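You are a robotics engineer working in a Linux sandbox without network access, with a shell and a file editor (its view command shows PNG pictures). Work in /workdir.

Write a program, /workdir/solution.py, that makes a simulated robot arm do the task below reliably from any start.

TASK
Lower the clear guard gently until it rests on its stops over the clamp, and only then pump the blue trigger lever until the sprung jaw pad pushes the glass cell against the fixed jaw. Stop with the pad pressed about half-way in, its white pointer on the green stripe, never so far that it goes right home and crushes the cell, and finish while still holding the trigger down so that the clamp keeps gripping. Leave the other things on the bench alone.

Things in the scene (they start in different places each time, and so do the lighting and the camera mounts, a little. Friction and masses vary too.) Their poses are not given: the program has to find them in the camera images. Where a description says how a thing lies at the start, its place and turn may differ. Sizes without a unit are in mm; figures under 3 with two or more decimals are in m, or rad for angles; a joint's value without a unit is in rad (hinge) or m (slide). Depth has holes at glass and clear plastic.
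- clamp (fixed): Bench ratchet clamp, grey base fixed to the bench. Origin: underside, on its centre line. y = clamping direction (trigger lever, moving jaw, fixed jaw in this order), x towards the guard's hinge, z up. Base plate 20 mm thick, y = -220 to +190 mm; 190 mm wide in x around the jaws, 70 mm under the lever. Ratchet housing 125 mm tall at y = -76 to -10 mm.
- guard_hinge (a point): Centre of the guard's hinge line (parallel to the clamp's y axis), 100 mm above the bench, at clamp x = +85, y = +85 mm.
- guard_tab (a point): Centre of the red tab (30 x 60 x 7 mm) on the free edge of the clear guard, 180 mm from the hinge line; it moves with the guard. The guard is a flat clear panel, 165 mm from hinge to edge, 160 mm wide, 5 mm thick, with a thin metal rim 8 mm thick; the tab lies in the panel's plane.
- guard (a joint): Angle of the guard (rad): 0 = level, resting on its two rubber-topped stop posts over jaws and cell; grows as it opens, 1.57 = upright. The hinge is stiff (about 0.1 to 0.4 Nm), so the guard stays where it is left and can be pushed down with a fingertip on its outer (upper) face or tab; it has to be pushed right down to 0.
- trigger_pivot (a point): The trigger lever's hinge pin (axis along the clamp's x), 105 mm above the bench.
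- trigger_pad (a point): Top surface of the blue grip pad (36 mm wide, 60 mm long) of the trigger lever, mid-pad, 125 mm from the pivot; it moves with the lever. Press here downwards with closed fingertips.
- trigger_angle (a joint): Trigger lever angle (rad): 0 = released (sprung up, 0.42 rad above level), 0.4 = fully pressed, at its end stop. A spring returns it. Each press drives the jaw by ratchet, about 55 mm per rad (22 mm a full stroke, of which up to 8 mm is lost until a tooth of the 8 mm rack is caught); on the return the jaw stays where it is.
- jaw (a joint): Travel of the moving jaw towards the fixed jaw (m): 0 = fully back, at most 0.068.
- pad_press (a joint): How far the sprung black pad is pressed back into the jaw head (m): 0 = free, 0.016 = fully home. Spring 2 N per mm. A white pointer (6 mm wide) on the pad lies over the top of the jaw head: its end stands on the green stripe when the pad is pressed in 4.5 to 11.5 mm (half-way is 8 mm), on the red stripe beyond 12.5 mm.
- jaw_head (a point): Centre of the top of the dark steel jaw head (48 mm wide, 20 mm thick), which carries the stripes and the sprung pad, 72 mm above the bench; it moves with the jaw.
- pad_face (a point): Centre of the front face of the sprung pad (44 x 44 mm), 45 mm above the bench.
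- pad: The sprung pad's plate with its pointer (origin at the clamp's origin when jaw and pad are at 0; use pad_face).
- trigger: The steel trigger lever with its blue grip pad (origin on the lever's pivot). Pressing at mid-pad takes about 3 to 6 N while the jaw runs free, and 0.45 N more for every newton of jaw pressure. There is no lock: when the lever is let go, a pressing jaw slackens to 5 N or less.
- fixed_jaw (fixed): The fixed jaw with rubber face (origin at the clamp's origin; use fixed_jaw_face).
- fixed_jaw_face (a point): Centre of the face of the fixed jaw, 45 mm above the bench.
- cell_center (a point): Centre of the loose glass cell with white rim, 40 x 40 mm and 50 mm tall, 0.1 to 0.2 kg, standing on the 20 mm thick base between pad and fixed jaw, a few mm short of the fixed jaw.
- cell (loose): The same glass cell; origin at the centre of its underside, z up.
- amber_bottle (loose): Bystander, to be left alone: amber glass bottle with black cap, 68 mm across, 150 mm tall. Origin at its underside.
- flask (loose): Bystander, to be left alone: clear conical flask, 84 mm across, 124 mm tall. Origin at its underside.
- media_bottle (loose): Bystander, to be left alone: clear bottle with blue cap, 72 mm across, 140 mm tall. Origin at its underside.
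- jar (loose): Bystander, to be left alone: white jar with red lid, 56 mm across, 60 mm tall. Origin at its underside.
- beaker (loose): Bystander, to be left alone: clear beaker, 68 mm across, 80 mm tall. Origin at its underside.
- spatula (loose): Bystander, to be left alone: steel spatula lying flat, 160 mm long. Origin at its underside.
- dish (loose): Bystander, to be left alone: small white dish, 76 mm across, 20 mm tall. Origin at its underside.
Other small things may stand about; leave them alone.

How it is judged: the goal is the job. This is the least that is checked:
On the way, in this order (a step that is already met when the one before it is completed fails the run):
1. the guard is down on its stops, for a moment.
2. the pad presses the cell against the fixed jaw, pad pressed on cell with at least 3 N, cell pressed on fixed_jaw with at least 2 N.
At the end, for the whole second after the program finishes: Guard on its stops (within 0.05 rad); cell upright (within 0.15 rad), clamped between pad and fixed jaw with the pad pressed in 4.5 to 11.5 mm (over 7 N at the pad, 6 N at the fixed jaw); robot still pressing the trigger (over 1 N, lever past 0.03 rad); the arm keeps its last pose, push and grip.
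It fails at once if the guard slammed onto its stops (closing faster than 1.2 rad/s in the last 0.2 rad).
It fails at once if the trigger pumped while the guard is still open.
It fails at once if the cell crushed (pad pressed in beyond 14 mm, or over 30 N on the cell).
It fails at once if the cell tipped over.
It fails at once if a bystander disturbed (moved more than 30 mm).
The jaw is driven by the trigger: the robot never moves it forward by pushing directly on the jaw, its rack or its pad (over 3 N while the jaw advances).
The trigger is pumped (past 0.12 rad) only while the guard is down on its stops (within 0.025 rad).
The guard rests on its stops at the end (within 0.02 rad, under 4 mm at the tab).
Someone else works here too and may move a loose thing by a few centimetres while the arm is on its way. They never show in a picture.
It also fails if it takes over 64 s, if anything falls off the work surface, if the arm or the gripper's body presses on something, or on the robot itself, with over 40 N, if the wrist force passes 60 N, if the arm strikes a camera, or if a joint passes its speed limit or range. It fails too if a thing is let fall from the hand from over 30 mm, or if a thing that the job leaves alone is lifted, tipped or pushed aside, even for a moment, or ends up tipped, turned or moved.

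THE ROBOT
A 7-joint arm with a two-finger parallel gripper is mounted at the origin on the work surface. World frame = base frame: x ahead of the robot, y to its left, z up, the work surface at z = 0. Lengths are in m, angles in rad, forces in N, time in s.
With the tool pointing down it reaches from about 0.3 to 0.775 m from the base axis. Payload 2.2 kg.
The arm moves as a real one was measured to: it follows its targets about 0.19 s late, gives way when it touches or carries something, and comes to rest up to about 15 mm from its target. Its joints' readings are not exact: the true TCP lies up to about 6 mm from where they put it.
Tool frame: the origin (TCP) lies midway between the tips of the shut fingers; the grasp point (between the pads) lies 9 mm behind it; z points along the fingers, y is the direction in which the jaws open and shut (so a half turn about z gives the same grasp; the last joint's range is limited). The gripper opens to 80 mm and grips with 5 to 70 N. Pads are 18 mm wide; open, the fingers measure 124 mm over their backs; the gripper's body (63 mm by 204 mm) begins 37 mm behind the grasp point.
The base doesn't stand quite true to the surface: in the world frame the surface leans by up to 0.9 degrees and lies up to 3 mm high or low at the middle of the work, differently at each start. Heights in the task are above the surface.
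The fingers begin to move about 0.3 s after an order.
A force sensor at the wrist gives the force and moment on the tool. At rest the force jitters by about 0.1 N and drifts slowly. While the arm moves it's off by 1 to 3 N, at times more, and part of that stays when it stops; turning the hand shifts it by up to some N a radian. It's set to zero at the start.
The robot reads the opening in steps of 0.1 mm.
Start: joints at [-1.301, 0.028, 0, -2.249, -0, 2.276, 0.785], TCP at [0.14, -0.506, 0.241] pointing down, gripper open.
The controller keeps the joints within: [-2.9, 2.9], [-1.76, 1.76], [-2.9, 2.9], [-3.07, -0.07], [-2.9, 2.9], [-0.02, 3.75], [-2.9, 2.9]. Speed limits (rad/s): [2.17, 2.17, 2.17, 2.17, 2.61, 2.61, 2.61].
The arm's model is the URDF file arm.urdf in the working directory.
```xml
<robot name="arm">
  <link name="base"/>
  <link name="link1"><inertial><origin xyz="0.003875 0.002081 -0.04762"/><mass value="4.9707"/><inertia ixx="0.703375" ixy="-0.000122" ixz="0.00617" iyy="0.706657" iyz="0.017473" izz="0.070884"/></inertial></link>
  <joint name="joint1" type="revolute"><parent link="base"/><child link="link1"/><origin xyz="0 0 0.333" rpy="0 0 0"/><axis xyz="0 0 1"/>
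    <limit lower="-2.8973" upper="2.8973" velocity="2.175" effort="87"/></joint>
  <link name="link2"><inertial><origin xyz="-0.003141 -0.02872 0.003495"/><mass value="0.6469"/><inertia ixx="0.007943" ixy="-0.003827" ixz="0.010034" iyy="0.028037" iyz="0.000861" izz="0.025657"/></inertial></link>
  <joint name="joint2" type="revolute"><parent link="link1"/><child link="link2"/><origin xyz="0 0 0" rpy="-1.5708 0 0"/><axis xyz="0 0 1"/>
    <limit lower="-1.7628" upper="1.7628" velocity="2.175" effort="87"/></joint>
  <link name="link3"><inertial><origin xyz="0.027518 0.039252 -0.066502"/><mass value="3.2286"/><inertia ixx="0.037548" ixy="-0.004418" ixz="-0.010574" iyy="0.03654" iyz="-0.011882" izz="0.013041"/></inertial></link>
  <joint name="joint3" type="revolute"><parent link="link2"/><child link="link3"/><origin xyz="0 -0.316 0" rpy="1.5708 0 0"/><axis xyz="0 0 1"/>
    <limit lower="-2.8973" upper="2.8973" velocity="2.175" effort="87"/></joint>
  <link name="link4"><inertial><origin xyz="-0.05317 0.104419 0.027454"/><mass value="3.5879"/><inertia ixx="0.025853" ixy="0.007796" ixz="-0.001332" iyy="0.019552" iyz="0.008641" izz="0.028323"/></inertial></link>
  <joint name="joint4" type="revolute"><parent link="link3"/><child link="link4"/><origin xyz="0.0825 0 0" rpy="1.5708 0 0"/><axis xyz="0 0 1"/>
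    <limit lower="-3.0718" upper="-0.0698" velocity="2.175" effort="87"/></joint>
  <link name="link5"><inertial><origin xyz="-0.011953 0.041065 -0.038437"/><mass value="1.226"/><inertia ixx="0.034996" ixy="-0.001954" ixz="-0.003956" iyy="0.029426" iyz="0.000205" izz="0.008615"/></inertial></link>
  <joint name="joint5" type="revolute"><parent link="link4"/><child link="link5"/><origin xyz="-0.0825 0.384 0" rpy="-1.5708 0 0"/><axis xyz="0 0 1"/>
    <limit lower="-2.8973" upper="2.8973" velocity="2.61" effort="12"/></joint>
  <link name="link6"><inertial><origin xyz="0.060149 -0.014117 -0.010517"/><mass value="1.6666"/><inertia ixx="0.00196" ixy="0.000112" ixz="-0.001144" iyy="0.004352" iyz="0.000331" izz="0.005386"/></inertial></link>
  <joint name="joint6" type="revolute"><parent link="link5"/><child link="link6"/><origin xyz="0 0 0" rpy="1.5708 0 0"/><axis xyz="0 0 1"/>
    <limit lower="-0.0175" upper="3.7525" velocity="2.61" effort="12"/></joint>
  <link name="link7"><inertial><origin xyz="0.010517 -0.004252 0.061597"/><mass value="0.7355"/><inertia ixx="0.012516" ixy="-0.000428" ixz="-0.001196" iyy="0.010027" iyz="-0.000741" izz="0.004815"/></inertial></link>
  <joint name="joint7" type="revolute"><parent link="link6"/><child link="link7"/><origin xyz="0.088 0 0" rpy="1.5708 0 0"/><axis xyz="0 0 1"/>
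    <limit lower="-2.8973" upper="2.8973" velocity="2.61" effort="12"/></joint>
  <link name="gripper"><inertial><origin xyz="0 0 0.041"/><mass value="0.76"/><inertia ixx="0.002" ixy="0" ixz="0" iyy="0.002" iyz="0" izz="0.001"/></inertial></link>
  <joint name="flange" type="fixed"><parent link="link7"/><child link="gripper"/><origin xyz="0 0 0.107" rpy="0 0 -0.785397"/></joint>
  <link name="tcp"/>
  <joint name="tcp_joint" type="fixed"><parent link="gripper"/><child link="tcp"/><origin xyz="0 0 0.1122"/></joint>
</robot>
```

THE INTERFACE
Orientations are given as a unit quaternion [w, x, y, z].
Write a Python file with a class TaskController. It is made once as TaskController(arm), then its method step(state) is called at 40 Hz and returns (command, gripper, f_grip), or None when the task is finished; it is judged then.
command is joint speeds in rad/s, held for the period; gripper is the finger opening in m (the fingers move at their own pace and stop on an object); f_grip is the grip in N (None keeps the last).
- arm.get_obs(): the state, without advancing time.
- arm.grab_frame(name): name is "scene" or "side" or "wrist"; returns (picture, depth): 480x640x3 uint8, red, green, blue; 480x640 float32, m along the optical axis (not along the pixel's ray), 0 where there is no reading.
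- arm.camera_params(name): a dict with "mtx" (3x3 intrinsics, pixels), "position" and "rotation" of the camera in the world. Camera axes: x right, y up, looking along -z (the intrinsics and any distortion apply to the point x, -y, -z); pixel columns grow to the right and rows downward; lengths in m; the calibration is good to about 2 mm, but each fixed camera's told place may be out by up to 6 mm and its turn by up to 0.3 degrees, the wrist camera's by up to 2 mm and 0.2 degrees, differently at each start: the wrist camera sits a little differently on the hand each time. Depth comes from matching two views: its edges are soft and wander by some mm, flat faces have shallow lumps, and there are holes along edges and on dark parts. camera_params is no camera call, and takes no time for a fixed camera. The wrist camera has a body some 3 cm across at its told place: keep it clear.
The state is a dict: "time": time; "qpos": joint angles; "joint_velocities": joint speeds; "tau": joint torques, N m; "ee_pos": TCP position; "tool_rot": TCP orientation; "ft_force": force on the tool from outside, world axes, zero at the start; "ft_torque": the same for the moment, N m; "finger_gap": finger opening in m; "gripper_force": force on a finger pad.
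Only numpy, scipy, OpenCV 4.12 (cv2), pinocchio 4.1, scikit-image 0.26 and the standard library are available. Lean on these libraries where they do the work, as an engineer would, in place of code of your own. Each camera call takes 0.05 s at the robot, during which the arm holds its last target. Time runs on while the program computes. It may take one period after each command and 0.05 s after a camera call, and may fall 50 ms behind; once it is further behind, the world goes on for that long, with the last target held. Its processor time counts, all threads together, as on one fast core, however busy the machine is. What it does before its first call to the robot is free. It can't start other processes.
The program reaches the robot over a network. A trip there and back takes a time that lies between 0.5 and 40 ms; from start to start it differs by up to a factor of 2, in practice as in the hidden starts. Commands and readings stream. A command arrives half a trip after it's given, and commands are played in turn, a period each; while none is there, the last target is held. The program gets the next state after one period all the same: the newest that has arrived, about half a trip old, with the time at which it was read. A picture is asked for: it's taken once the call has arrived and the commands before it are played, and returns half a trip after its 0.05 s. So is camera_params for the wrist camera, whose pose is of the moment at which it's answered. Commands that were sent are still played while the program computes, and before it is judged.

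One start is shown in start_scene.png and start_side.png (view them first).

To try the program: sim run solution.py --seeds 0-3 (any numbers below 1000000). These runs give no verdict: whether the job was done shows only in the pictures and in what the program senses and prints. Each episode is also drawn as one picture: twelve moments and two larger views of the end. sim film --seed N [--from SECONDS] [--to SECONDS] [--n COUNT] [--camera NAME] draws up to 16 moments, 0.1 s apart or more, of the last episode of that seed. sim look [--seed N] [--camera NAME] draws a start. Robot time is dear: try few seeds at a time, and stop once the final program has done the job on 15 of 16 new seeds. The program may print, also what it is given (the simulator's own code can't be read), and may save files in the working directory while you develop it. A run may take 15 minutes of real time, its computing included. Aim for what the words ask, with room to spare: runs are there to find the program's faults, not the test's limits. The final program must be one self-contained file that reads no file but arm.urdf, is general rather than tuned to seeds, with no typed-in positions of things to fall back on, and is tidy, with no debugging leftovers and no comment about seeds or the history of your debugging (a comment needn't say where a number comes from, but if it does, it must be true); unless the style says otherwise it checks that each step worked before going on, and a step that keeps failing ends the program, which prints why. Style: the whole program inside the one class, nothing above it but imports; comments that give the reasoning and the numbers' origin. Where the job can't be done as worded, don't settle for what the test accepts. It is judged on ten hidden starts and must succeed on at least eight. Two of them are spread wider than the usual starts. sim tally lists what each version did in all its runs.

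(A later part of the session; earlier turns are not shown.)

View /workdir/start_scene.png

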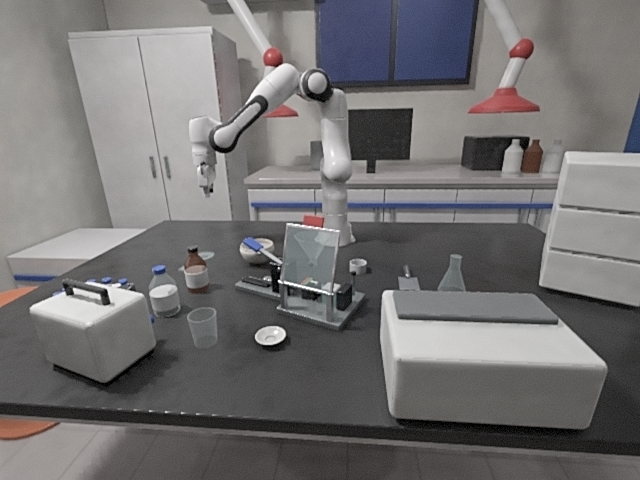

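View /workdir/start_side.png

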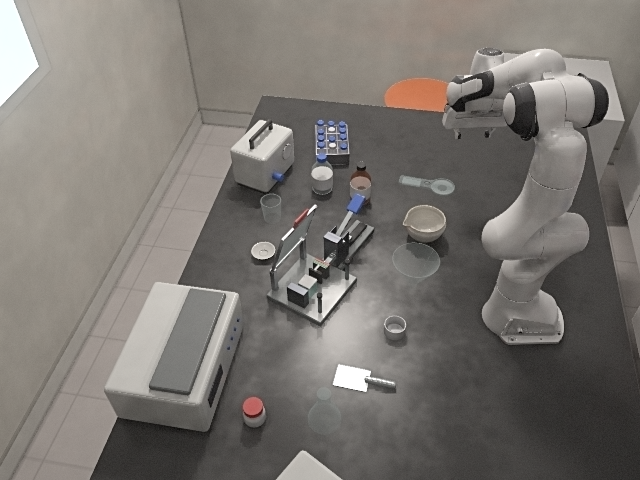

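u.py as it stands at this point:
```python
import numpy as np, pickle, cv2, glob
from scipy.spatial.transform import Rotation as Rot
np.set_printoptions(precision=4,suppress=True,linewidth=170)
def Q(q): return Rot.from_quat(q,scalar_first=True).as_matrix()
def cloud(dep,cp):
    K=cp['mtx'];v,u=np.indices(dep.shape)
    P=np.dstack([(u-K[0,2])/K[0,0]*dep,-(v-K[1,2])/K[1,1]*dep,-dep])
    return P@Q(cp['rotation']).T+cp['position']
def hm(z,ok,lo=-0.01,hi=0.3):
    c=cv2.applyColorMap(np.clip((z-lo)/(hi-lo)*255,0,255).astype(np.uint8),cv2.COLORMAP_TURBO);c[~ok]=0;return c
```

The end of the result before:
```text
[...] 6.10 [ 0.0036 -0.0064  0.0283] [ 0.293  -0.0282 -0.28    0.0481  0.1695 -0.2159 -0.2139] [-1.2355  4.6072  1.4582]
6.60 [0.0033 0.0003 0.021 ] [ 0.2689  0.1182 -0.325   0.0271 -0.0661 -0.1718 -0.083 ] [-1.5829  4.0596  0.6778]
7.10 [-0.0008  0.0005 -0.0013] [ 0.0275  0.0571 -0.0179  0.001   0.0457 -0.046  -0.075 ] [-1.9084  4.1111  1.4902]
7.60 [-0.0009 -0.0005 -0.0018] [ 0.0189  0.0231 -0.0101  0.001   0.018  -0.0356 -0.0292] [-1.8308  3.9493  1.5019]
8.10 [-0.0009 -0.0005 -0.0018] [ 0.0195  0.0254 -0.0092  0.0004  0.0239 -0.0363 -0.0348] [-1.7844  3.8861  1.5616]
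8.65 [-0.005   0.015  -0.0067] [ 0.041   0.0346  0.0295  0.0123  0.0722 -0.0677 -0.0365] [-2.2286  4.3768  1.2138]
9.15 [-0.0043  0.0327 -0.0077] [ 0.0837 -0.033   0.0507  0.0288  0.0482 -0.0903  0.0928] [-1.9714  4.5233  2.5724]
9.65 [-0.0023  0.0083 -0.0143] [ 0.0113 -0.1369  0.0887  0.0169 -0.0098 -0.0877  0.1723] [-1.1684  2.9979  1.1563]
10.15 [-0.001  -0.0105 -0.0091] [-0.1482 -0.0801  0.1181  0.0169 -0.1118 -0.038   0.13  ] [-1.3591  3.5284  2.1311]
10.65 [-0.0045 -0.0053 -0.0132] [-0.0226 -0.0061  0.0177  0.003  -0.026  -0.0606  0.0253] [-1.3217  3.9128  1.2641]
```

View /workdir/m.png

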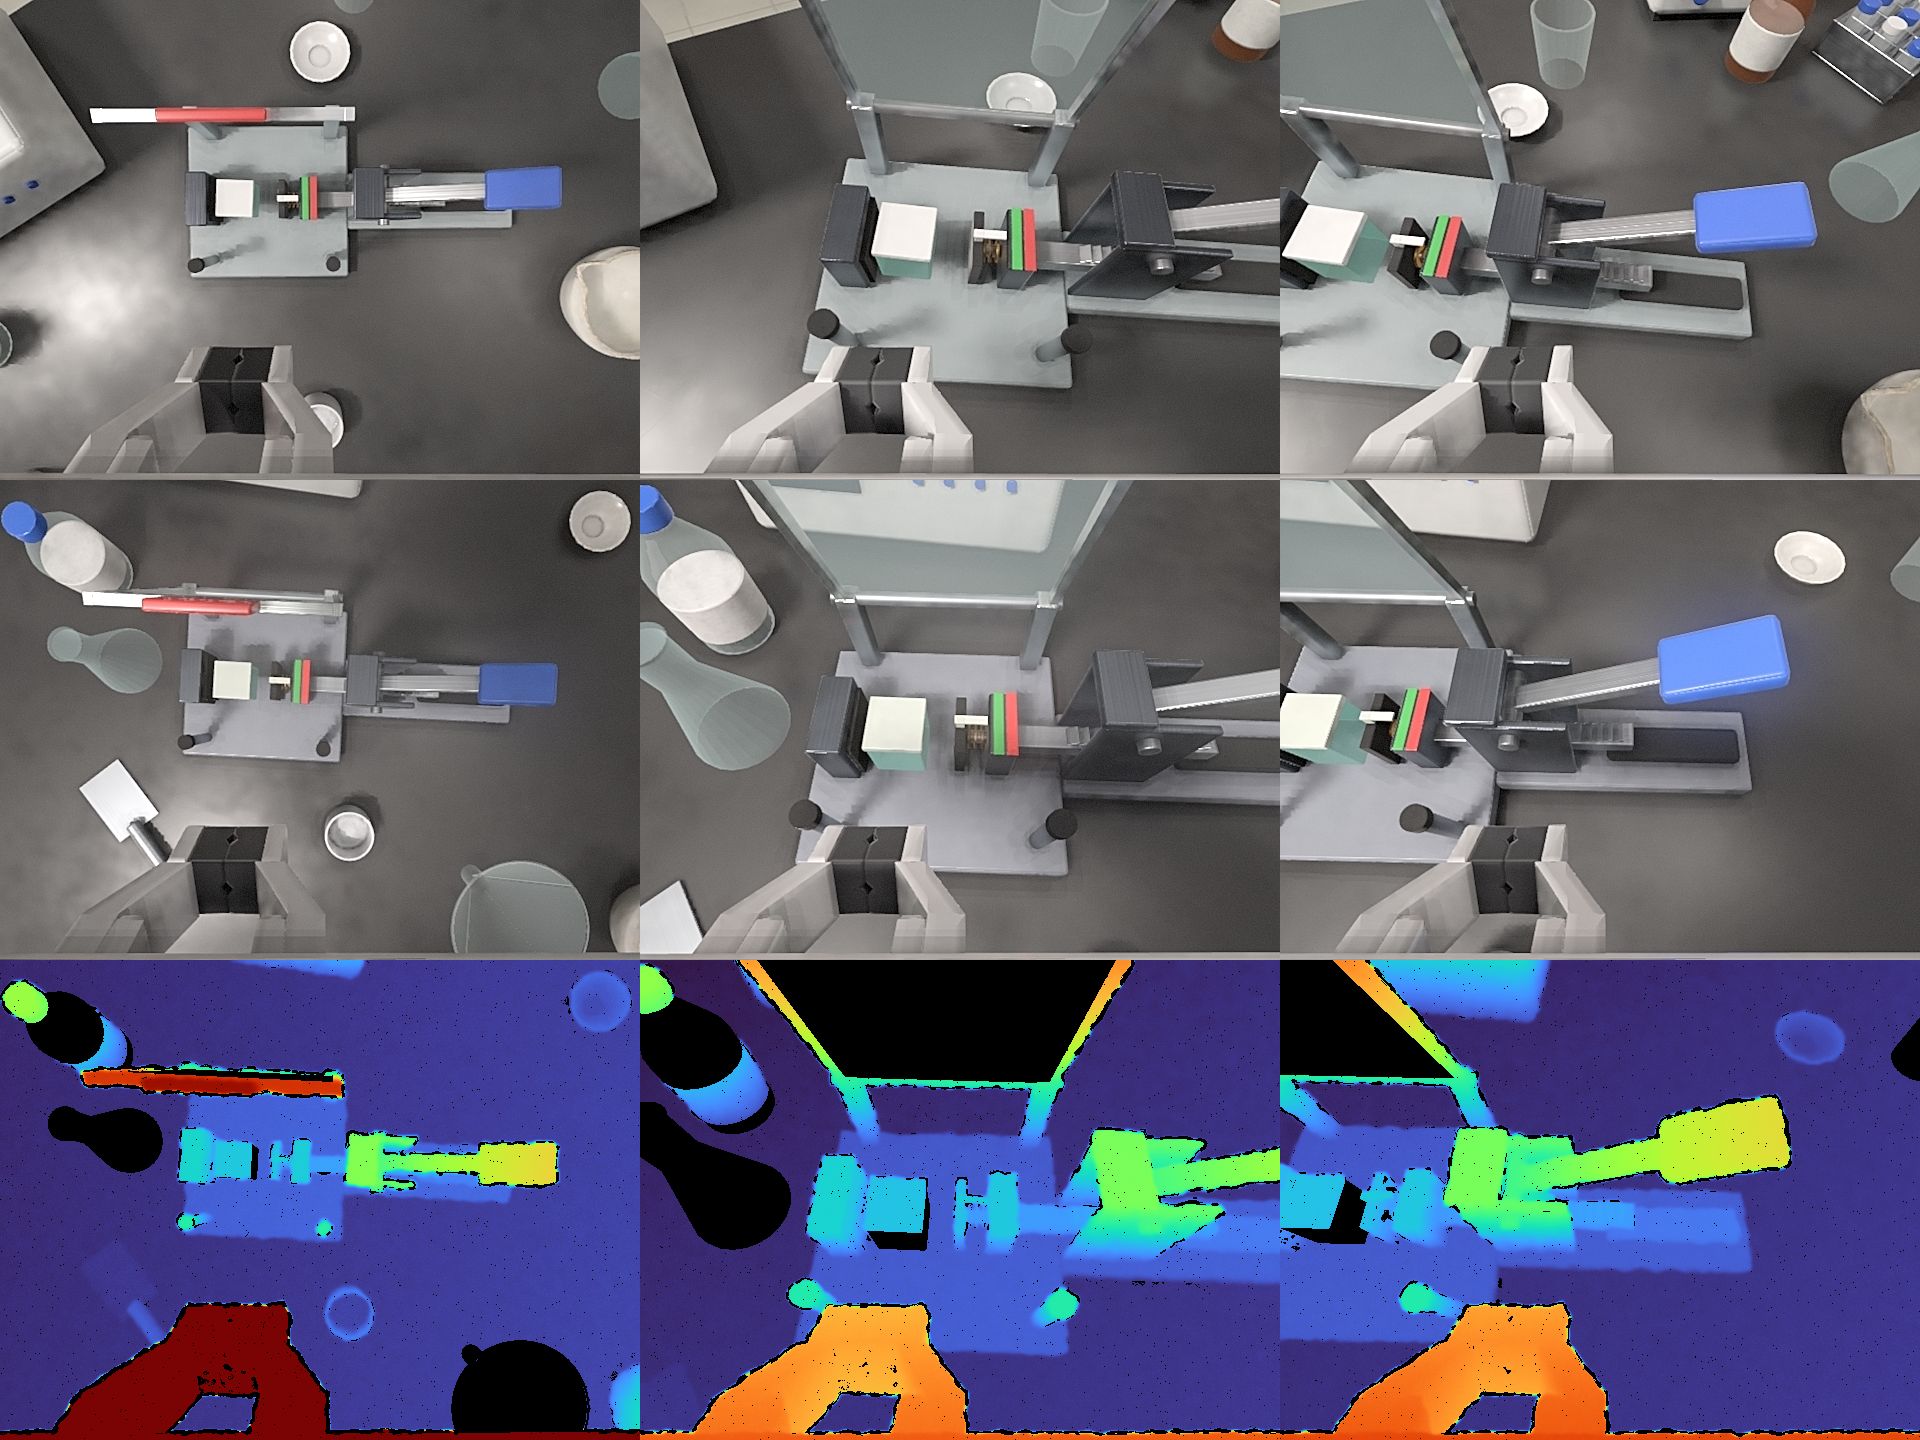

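```bash
cd /workdir; cat > geo.py <<'E'
from u import *
rows=[]
for f in sorted(glob.glob('data/ex_*')):
    log,pics=pickle.load(open(f,'rb'))
    print(np.array([q for st,q,p in log])[[170,300,-1]])
    row=[]
    for k,(n,st,(im,dep),cp) in enumerate(pics[1:]):
        P=cloud(dep,cp);h=cv2.cvtColor(im,cv2.COLOR_RGB2HSV).astype(int)
        B=P[(dep>0)&(abs(P[...,2])<.025)]; sel=np.ones(len(B),bool)
        for t in (.012,.006,.003,.002):
            c=np.linalg.lstsq(np.c_[B[sel,:2],np.ones(sel.sum())],B[sel,2],rcond=None)[0]; r=B[:,2]-B[:,:2]@c[:2]-c[2]; sel=abs(r)<t
        print('plane',c,r[sel].std(),sel.mean())
        def big(m):
            k,l,s,_=cv2.connectedComponentsWithStats(m.astype(np.uint8)); return l==1+s[1:,4].argmax()
        g=big((abs(h[...,0]-63)<15)&(h[...,1]>90))
        if k==0:
            m=(abs(h[...,0]-113)<12)&(h[...,1]>90); m[:,:320]=0; b=big(m)
            pb=P[b&(dep>0)].mean(0); pg=P[g&(dep>0)].mean(0)
            z=np.r_[-c[:2],1];z/=np.linalg.norm(z);y=pg-pb;y-=z*(y@z);y/=np.linalg.norm(y);C=np.c_[np.cross(y,z),y,z]
            t=big(((h[...,0]<8)|(h[...,0]>170))&(h[...,1]>80)&(P[...,2]>.2)&(dep>0))
            o=pb-z*(pb[2]-pb[:2]@c[:2]-c[2]); ty=(P[t]-o)@y; o=o+y*((ty.max()+ty.min())/2-.085)
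            print('o',o,'tab',np.percentile((P[t]-o)@C,[1,50,99],axis=0))
        L=(P-o)@C
        if k!=1:
            m=(abs(h[...,0]-113)<12)&(h[...,1]>110); m[:,:320]=0; b=big(m)&(dep>0)
            print('pad',np.percentile(L[b],[1,50,99],axis=0),np.polyfit(L[b][:,1]+.17,L[b][:,2],1))
        print('green',np.percentile(L[g&(dep>0)],[1,50,99],axis=0))
        def ortho(z0,y0,y1,s):
            Y,X=np.meshgrid(np.arange(y0,y1-1e-9,s),np.arange(-150,150)*s)
            W=(np.dstack([X,Y,X*0+z0])@C.T+o-cp['position'])@Q(cp['rotation']);K=cp['mtx']
            a=cv2.remap(im[...,::-1].copy(),(K[0,2]+K[0,0]*W[...,0]/-W[...,2]).astype('f'),(K[1,2]+K[0,0]*W[...,1]/W[...,2]).astype('f'),cv2.INTER_CUBIC)
            for yy in np.arange(y0,y1,.01):
                u=int(round((yy-y0)/s));cv2.line(a,(u,0),(u,40),(0,255,255));cv2.putText(a,'%d'%round(yy*1e3),(u,52),0,.35,(0,255,255))
            return a
        row.append(ortho(.072,0,.2,.00025) if k<2 else ortho(.105,-.15,.05,.00025))
    rows.append(np.vstack(row))
cv2.imwrite('m.png',np.hstack(rows))
E
python3 geo.py
```

View /workdir/m.png

```text
[[-0.2462 -0.3348  0.2886 -2.3553 -0.1382  2.3199  1.4645]
 [ 0.0915  0.0253  0.1027 -2.4964 -1.6154  2.6264  2.9838]
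 [-0.138  -0.2572 -0.068  -2.7464 -1.9846  2.8522  3.026 ]]
plane [ 0.0077 -0.0065 -0.0013] 0.0008448214499031392 0.8510884371225167
o [ 0.5447 -0.0723  0.0034] tab [[0.0231 0.0468 0.2415]
 [0.0258 0.0761 0.2853]
 [0.0427 0.1123 0.2875]]
pad [[-0.0158 -0.1964  0.126 ]
 [-0.0001 -0.1616  0.1625]
 [ 0.0187 -0.1351  0.174 ]] [-0.2628  0.1633]
green [[-0.0223  0.031   0.0709]
 [ 0.0012  0.0322  0.0729]
 [ 0.0197  0.0344  0.0743]]
plane [ 0.0039 -0.0024  0.0001] 0.0007458449659210591 0.7625654364433175
green [[-0.0271  0.0348  0.0701]
 [-0.0065  0.0376  0.0717]
 [ 0.0173  0.0401  0.0733]]
plane [ 0.0005 -0.0028 -0.0007] 0.0007631411980686375 0.718742879373107
pad [[-0.0223 -0.1851  0.1294]
 [-0.0088 -0.1586  0.1592]
 [ 0.0141 -0.1318  0.1704]] [-0.3755  0.1629]
green [[-0.0307  0.033   0.0624]
 [-0.0098  0.0358  0.0686]
 [ 0.0165  0.0393  0.0705]]
[[ 0.0272 -0.5301  0.3627 -2.5207  0.1515  2.3595  0.9128]
 [-0.8684 -0.6341  1.4645 -2.9206 -0.4075  3.6075  1.8726]
 [-0.9136 -0.2733  0.9683 -3.0433 -0.4305  3.7533  1.2247]]
plane [-0.0021 -0.014   0.0092] 0.0008493038045126706 0.8828288244974944
o [0.4958 0.1488 0.0061] tab [[0.017  0.0486 0.2475]
 [0.0198 0.0749 0.2824]
 [0.0287 0.1098 0.2847]]
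pad [[-0.0161 -0.1899  0.1321]
 [-0.0001 -0.1595  0.1628]
 [ 0.0182 -0.1325  0.1737]] [-0.3349  0.1653]
green [[-0.0201  0.0367  0.0705]
 [ 0.0012  0.0378  0.0726]
 [ 0.0178  0.0393  0.0748]]
plane [-0.012  -0.0122  0.0108] 0.0007548968349597447 0.7391976588509888
green [[-0.028   0.0436  0.0681]
 [-0.0088  0.0457  0.0698]
 [ 0.0145  0.0473  0.0711]]
plane [-0.0089 -0.0104  0.0081] 0.0007395341436003842 0.78274450023912
pad [[-0.0227 -0.1802  0.1248]
 [-0.0082 -0.1534  0.1582]
 [ 0.0189 -0.1254  0.169 ]] [-0.3329  0.1628]
green [[-0.0303  0.0425  0.0621]
 [-0.0097  0.0452  0.0687]
 [ 0.0167  0.0493  0.0704]]
```

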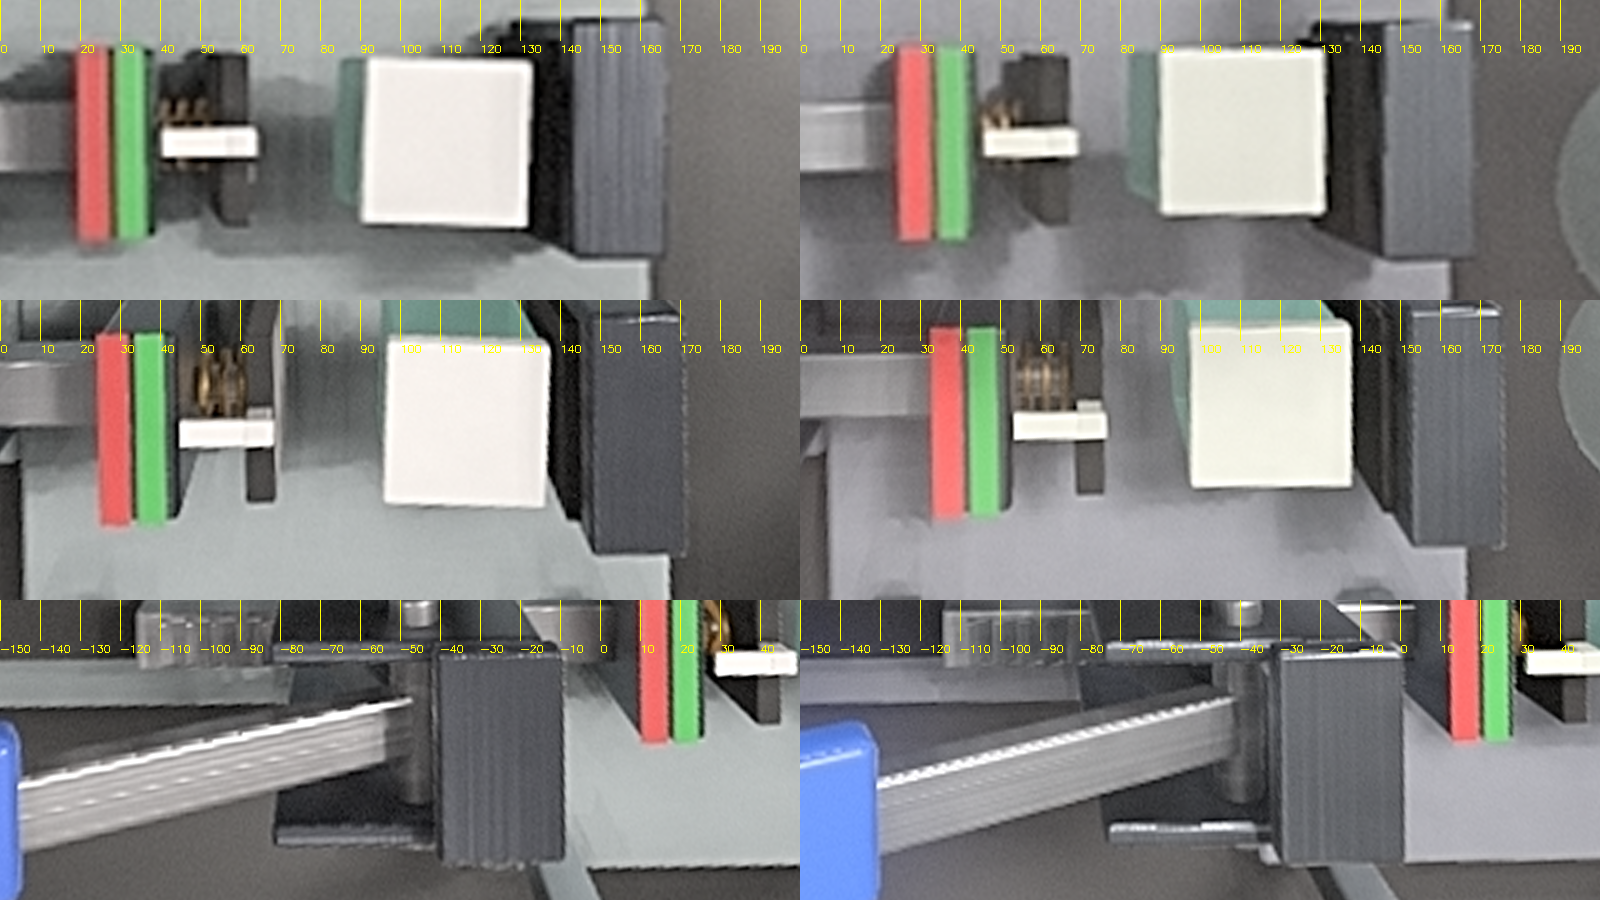

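```bash
cd /workdir; cat > draft.py <<'E'
from collections import deque
import pickle
import cv2
import numpy as np
import pinocchio as pin
from scipy.spatial.transform import Rotation
from skimage.measure import label, regionprops

class TaskController:
    DT=.025
    HINGE=np.array([.085,.085,.1]); PIVOT=np.array([0,-.045,.105])
    DOWN=np.diag([1.,-1,-1])
    def __init__(self, arm):
        self.arm=arm; self.model=pin.buildModelFromUrdf('arm.urdf'); self.data=self.model.createData(); self.tcp=self.model.getFrameId('tcp')
        self.program=self.job(); self.log=[]; self.pics=[]; self.tag=''
        self.trim=np.zeros(3); self.past=deque(maxlen=9); self.forces=deque(maxlen=4); self.clamp=pin.SE3.Identity()
    def step(self, state):
        self.state=state; self.forces.append(state['ft_force'])
        try: v=next(self.program,None)
        except Exception:
            import traceback; print(traceback.format_exc()); v=None
        if v is None:
            pickle.dump((self.log,self.pics,self.clamp.homogeneous),open('data/d_%s.pkl'%self.key,'wb')); return None
        self.log.append((state,self.q.copy(),self.goal.copy(),self.trim.copy(),self.tag))
        return v,0.,40.
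    def fk(self,q):
        pin.framesForwardKinematics(self.model,self.data,q); T=self.data.oMf[self.tcp]; return T.translation.copy(),T.rotation.copy()
    def servo(self,p,R,gain=2.):
        self.past.append(p)
        if np.linalg.norm(p-self.past[0])<.02:
            self.trim=np.clip(self.trim+gain*self.DT*(self.past[0]-self.state['ee_pos']),-.035,.035)
        q=self.q.copy()
        for i in range(2):
            p0,R0=self.fk(q); J=pin.computeFrameJacobian(self.model,self.data,q,self.tcp,pin.LOCAL_WORLD_ALIGNED)
            Ji=J.T@np.linalg.inv(J@J.T+1e-4*np.eye(6))
            n=np.zeros(7); n[2]=-0.1*q[2]
            q+=Ji@np.r_[p+self.trim-p0,pin.log3(R@R0.T)]+(n-Ji@J@n)
        q=np.clip(q,self.model.lowerPositionLimit+.05,self.model.upperPositionLimit-.05)
        v=(q-self.q)/self.DT; v/=max(1,abs(v).max()/1.5); self.q+=v*self.DT; self.goal,self.turn=p,R
        return v
    def move(self,p,R,T):
        p0,R0=self.goal,self.turn; w=pin.log3(R@R0.T); n=int(T/self.DT)
        for i in range(1,n+1):
            u=i/n;u=u*u*(3-2*u)
            yield self.servo(p0+(p-p0)*u,pin.exp3(w*u)@R0)
    def settle(self,T):
        for i in range(int(T/self.DT)): yield self.servo(self.goal,self.turn)
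    def hold(self,T):
        for i in range(int(T/self.DT)): yield np.zeros(7)
    def snap(self,n):
        im,dep=self.arm.grab_frame(n);cp=self.arm.camera_params(n);self.pics.append((n,self.state,(im,dep),cp,self.tag))
        return self.view(im,dep,cp)
    def view(self,im,dep,cp):
        return dict(rgb=im,depth=dep,K=cp['mtx'],at=cp['position'],R=Rotation.from_quat(cp['rotation'],scalar_first=True).as_matrix()@self.DOWN)
    def rays(self,v,rc):
        K=v['K']; return np.c_[(rc[:,1]-K[0,2])/K[0,0],(rc[:,0]-K[1,2])/K[1,1],np.ones(len(rc))]@v['R'].T
    def points(self,v,rc):
        d=v['depth'][rc[:,0],rc[:,1]]; return (v['at']+self.rays(v,rc)*d[:,None])[d>0]
    def project(self,v,P):
        c=(P-v['at'])@v['R']@v['K'].T; return c[...,:2]/c[...,2:],c[...,2]
    def blobs(self,v,hue,least,sat=80):
        h=cv2.cvtColor(v['rgb'],cv2.COLOR_RGB2HSV)
        m=(abs((h[...,0].astype(np.int16)-hue+90)%180-90)<12)&(h[...,1]>sat)&(h[...,2]>35)
        return [r.coords for r in regionprops(label(m)) if r.num_pixels>=least]
    def world(self,p): return np.asarray(p)@self.clamp.rotation.T+self.clamp.translation
    def local(self,p): return (p-self.clamp.translation)@self.clamp.rotation
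    def lever(self,a,r=.125):
        s=.42-a; return self.PIVOT+r*np.array([0,-np.cos(s),np.sin(s)])+.008*np.array([0,np.sin(s),np.cos(s)])
    def coarse(self,views):
        def spots(hue,lo,hi):
            out=[]
            for v in views:
                for b in self.blobs(v,hue,25):
                    P=self.points(v,b)
                    if len(P)>=10:
                        p=np.median(P,0)
                        if lo<p[2]<hi and .2<np.hypot(*p[:2])<.95: out.append(p)
            return np.array(out)
        pads,tabs=spots(113,.12,.2),spots(0,.09,.33)
        M=np.array([(x,y,z) for xs,ys,z in (((-.012,0,.012),(-.03,-.02),.125),((-.01,.01),(.11,.125,.16),.07),((-.06,-.045),(.05,.08,.11),.02),((-.07,.07),(-.2,-.15,-.1,-.05),0)) for x in xs for y in ys]+[self.lever(0,r) for r in (.04,.06,.08)])
        res=[]
        for pad in pads:
            best=[]
            for R in Rotation.from_euler('z',np.arange(-np.pi,np.pi,.05)).as_matrix():
                o=(pad-R@self.lever(0))*[1,1,0]
                t=(tabs-o)@R-self.HINGE; miss=np.hypot(np.hypot(t[:,0],t[:,2])-.18,t[:,1]); k=miss.argmin()
                cost=min(miss[k],.05)/2
                for v in views:
                    uv,z=self.project(v,M@R.T+o); u,w=np.clip(uv.round().astype(int),0,[639,479]).T; d=v['depth'][w,u]
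                    cost+=np.where(d>0,np.minimum(abs(d-z),.05),.025).mean()
                best.append((cost,o,R,np.arctan2(t[k,2],-t[k,0])))
            res.append(min(best,key=lambda b:b[0]))
        res.sort(key=lambda b:b[0])
        for c,o,R,g in res: print('cand %.3f'%c,o.round(3),'yaw %.2f guard %.2f'%(np.arctan2(R[1,0],R[0,0]),g))
        c,o,R,g=res[0]; self.clamp=pin.SE3(R,o); return g
    def on_level(self,v,rc,z):
        c=self.local(v['at']); r=self.rays(v,rc)@self.clamp.rotation
        return c+r*((z-c[2])/r[:,2])[:,None]
    def nearest(self,v,hue,where,least,sat=80):
        c=[self.on_level(v,b,where[2]).mean(0) for b in self.blobs(v,hue,least,sat)]
        return min(c,key=lambda p:np.linalg.norm(p-where))
    def fine(self,v):
        P=self.points(v,np.mgrid[0:480:6,0:640:6].reshape(2,-1).T); A=np.c_[P[:,:2],np.ones(len(P))]; c=np.zeros(3)
        for t in (.025,.012,.006,.003):
            s=abs(P[:,2]-A@c)<t; c=np.linalg.lstsq(A[s],P[s,2],rcond=None)[0]
        up=np.r_[-c[:2],1]; o=self.clamp.translation.copy(); o[2]=o[:2]@c[:2]+c[2]
        frame=lambda y:Rotation.align_vectors([up,y],[[0,0,1],[0,1,0]],weights=[np.inf,1])[0].as_matrix()
        self.clamp=pin.SE3(frame(self.clamp.rotation[:,1]),o)
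        pad=self.world(self.nearest(v,113,self.lever(0),500)); g=self.world(self.nearest(v,63,np.array([0,.04,.072]),60))
        R=frame(g-pad); self.clamp=pin.SE3(R,pad-R@self.lever(0))
        print('fine',self.clamp.translation.round(4),'yaw %.3f'%np.arctan2(R[1,0],R[0,0]),'green',self.local(g).round(4),'plane',c.round(4))
    def guard(self,v):
        P=self.local(np.vstack([self.points(v,b) for b in self.blobs(v,0,100)]))-self.HINGE
        P=P[(abs(np.hypot(P[:,0],P[:,2])-.18)<.03)&(abs(P[:,1])<.045)&(P[:,2]>-.02)]
        a=np.median(np.arctan2(P[:,2],-P[:,0])); print('guard %.3f'%a,len(P),'y',np.percentile(P[:,1],[2,98]).round(4),'r',np.percentile(np.hypot(P[:,0],P[:,2]),[2,50,98]).round(4)); return a
    def tip(self,a):
        return self.world(self.HINGE+.176*np.array([-np.cos(a),0,np.sin(a)])+.0035*np.array([np.sin(a),0,np.cos(a)])+[.008,0,0])
    def force(self): return np.mean(self.forces,0)
    def job(self):
        self.q=self.state['qpos'].copy(); self.goal,self.turn=self.fk(self.q)
        self.key='%06d'%(abs(self.arm.camera_params('side')['position'][0])*1e6%1e6); print('key',self.key)
        cam=self.turn.T@(self.arm.camera_params('wrist')['position']-self.goal)
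        g=self.coarse([self.snap('scene'),self.snap('side')])
        L=self.clamp.rotation@Rotation.from_euler('y',-0.35).as_matrix()@self.DOWN
        yield from self.move(self.goal+[0.05,0,.12],self.turn,.8)
        yield from self.move(self.world([.085-.18*np.cos(g)-.06,0,.49])-L@cam,L,2.5)
        yield from self.hold(.7); self.tag='look'
        v=self.snap('wrist'); self.fine(v); g=self.guard(v); self.snap('side')
        D=self.clamp.rotation@self.DOWN
        yield from self.move(self.tip(g+.17)*[1,1,0]+[0,0,.345],D,1.3)
        yield from self.move(self.tip(g+.17),D,1.)
        yield from self.settle(.5); self.tag='guard'; f0=self.force()
        a=g+.17
        while a>.12:
            a-=.3*self.DT; yield self.servo(self.tip(a),D)
        yield from self.settle(.4); f0=self.force(); self.tag='seat'
        while a>-.1 and (self.force()-f0)[2]<6:
            a-=.08*self.DT; yield self.servo(self.tip(a),D)
        yield from self.hold(.3)
        print('seated',a,self.local(self.state['ee_pos']),self.force()-f0); self.tag='up'
        yield from self.move(self.world([-.075,.085,.17]),D,1)
        yield from self.move(self.world([-.06,.085,.22]),D,.6)
        yield from self.hold(.5); self.tag='closed'
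        self.guard(self.snap('wrist')); self.snap('side')
        T=self.clamp.rotation@Rotation.from_euler('z',np.pi/2).as_matrix()@self.DOWN
        yield from self.move(self.world(self.lever(0)+[0,-.02,.06]),T,2)
        yield from self.settle(.4); yield from self.hold(.3); self.tag='hover'
        v=self.snap('wrist'); d=self.nearest(v,113,self.lever(0),500)-self.lever(0); print('pad shift',d)
        tip=lambda a:self.world(self.lever(a)+[d[0],.007,0])
        yield from self.move(tip(-.08),T,1)
        for k in range(4):
            self.tag='rest'; yield from self.settle(.4); f0=self.force(); a=-.08; self.snap('side')
            while a<.46 and (self.force()-f0)[2]<12.5:
                self.tag='press%d'%k
                for i in range(10):
                    a+=.004; yield self.servo(tip(a),T)
                    if (self.force()-f0)[2]>12.5: break
                self.snap('side')
            self.tag='held'; yield from self.hold(.5); self.snap('side'); self.snap('wrist');self.snap('scene')
            print('stroke',k,a,self.local(self.state['ee_pos']),self.force()-f0)
            if a<.37: break
            self.tag='release'
            while a>-.08:
                a-=.012; yield self.servo(tip(a),T)
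E
sim run draft.py --seeds 0-1
```

```text
seed 0: stopped at 44.00 s: the program stopped with an error, or used up its computing time (44.0 s, 0.07 s of it while the program computed)
  peaks (forces smoothed over 0.04 s; joint_speed as a share of its limit): {'wrist_N': 18.86, 'joint_speed': 0.57}
  printed:
    Traceback (most recent call last):
      File "/workdir/draft.py", line 23, in step
        pickle.dump((self.log,self.pics,self.clamp.homogeneous),open('data/d_%s.pkl'%self.key,'wb')); return None
        ~~~~~~~~~~~^^^^^^^^^^^^^^^^^^^^^^^^^^^^^^^^^^^^^^^^^^^^^^^^^^^^^^^^^^^^^^^^^^^^^^^^^^^^^^^^^
    OSError: [Errno 27] File too large
    key 304437
    cand 0.050 [ 0.594 -0.091 -0.   ] yaw -0.14 guard 1.34
    cand 0.052 [ 0.586 -0.082  0.   ] yaw -0.04 guard 1.46
    cand 0.084 [ 0.674 -0.344 -0.   ] yaw -1.04 guard 0.42
    fine [ 0.5897 -0.0871  0.0058] yaw -0.051 green [-0.     0.023  0.072] plane [ 0.0055 -0.0064  0.002 ]
    guard 1.429 2398 y [-0.0321  0.0255] r [0.1702 0.1922 0.1962]
    seated -0.01973196638909544 [-0.08243618  0.08522144  0.10384263] [-2.93718134  0.14048345  5.51434412]
    guard 0.024 3682 y [-0.029   0.0283] r [0.1646 0.1782 0.1969]
    pad shift [-3.01985098e-03 -7.73674924e-04 -2.37032616e-14]
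    stroke 0 0.4800000000000004 [-0.00313709 -0.16380675  0.112413  ] [-2.92835075  6.80842429  9.26868158]
    stroke 1 0.4800000000000004 [-0.00231101 -0.16335711  0.1125721 ] [-6.96922473  4.20349521  9.71523882]
    stroke 2 0.4800000000000004 [-0.00264219 -0.16314094  0.11254203] [-7.91023866  4.53083654 11.0488342 ]
    stroke 3 0.3400000000000003 [-0.00645763 -0.16005366  0.12797873] [-11.47351084   7.00945657  13.18176982]
seed 1: stopped at 37.08 s: the program stopped with an error, or used up its computing time (37.08 s, 0.07 s of it while the program computed)
  peaks (forces smoothed over 0.04 s; joint_speed as a share of its limit): {'wrist_N': 20.32, 'joint_speed': 0.57}
  printed:
    Traceback (most recent call last):
      File "/workdir/draft.py", line 23, in step
        pickle.dump((self.log,self.pics,self.clamp.homogeneous),open('data/d_%s.pkl'%self.key,'wb')); return None
        ~~~~~~~~~~~^^^^^^^^^^^^^^^^^^^^^^^^^^^^^^^^^^^^^^^^^^^^^^^^^^^^^^^^^^^^^^^^^^^^^^^^^^^^^^^^^
    OSError: [Errno 27] File too large
    key 320825
    cand 0.048 [ 0.497  0.146 -0.   ] yaw 0.16 guard 1.25
    cand 0.051 [ 0.491  0.145 -0.   ] yaw 0.06 guard 1.24
    cand 0.077 [ 0.536  0.318 -0.   ] yaw 2.66 guard 1.00
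    cand 0.078 [ 0.555  0.311 -0.   ] yaw 2.91 guard 1.20
    fine [0.4949 0.1466 0.0059] yaw 0.109 green [0.     0.0403 0.072 ] plane [-0.0014 -0.0129  0.0085]
    guard 1.237 1250 y [-0.0339  0.0258] r [0.1678 0.1931 0.1954]
    seated -0.02933917772889469 [-0.08282062  0.08548741  0.10200974] [-2.32576942 -1.14329712  6.64626108]
    guard 0.017 3548 y [-0.0301  0.0259] r [0.1649 0.178  0.1959]
    pad shift [-3.85698982e-03 -1.98758064e-03 -2.35922393e-14]
    stroke 0 0.4800000000000004 [-0.00404675 -0.16264094  0.10991666] [-6.03949842  5.05412937 11.66671145]
    stroke 1 0.4800000000000004 [-0.0040465  -0.16352677  0.11012897] [-10.23860484   1.37823342  12.83522477]
    stroke 2 0.3520000000000003 [-0.00917296 -0.1608898   0.12532299] [-13.94846728   3.1426047   13.70826976]
seed 0 drawn, picture: /workdir/pics/film_8_0.png
seed 1 drawn, picture: /workdir/pics/film_8_1.png
2 run
```

View /workdir/pics/film_8_1.png

```bash
cd /workdir; ls -la data
```

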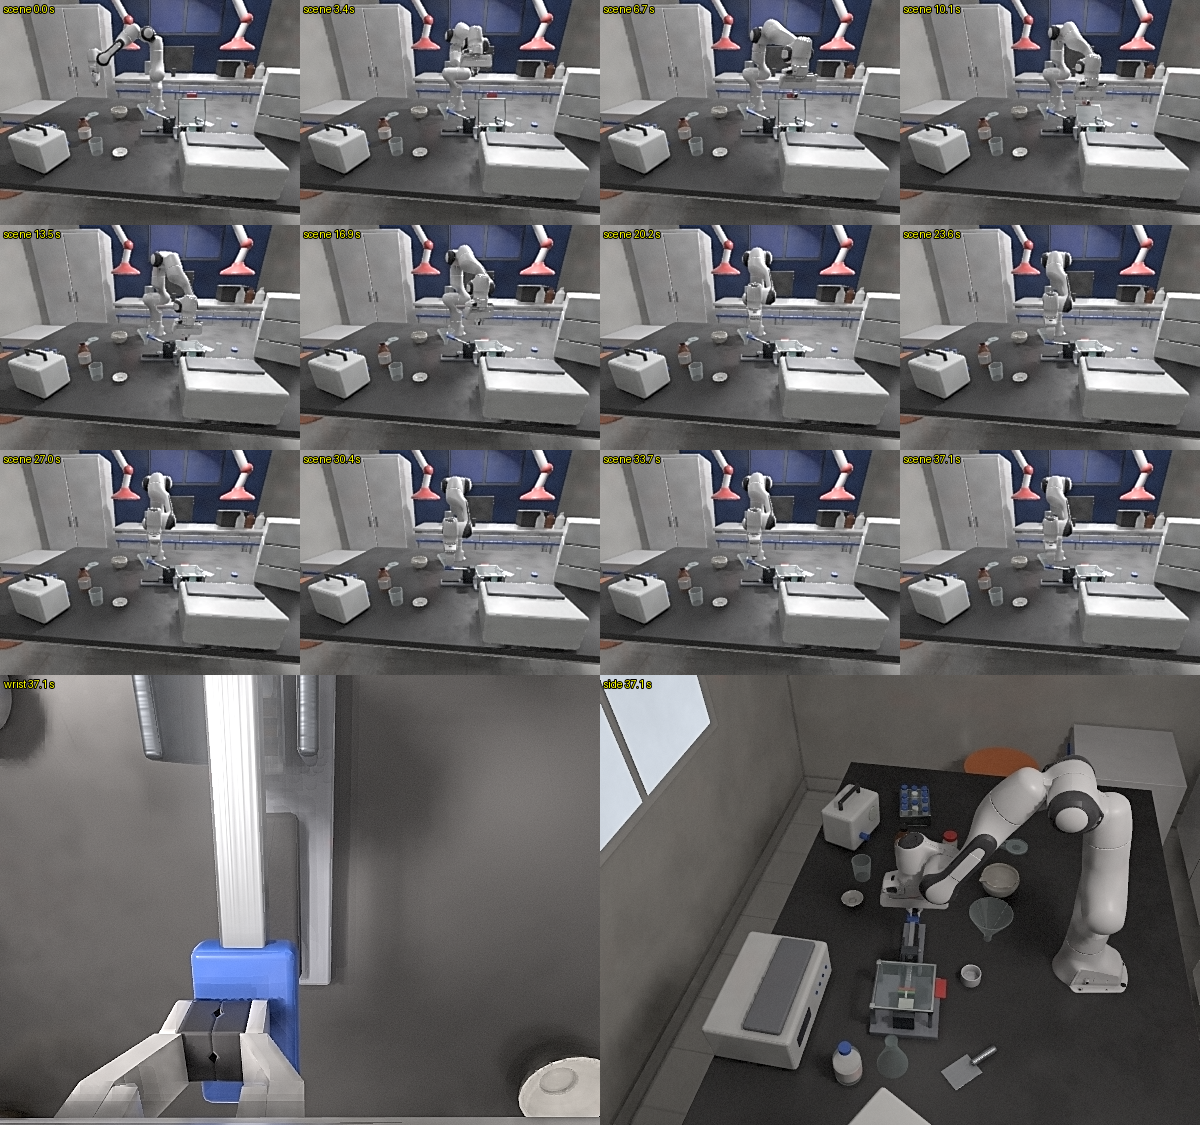

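```text
total 173688
drwxr-xr-x 2 agent agent     4096 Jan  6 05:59 .
drwxr-xr-x 4 agent agent     4096 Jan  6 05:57 ..
-rw-r--r-- 1 agent agent 67108864 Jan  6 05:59 d_304437.pkl
-rw-r--r-- 1 agent agent 67108864 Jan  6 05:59 d_320825.pkl
-rw-r--r-- 1 agent agent  8900879 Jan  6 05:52 ex_296205.pkl
-rw-r--r-- 1 agent agent  8900879 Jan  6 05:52 ex_320825.pkl
-rw-r--r-- 1 agent agent  6453050 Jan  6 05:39 start_263257.pkl
-rw-r--r-- 1 agent agent  6453050 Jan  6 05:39 start_296205.pkl
-rw-r--r-- 1 agent agent  6453050 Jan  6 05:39 start_304437.pkl
-rw-r--r-- 1 agent agent  6453050 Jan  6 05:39 start_320825.pkl
```

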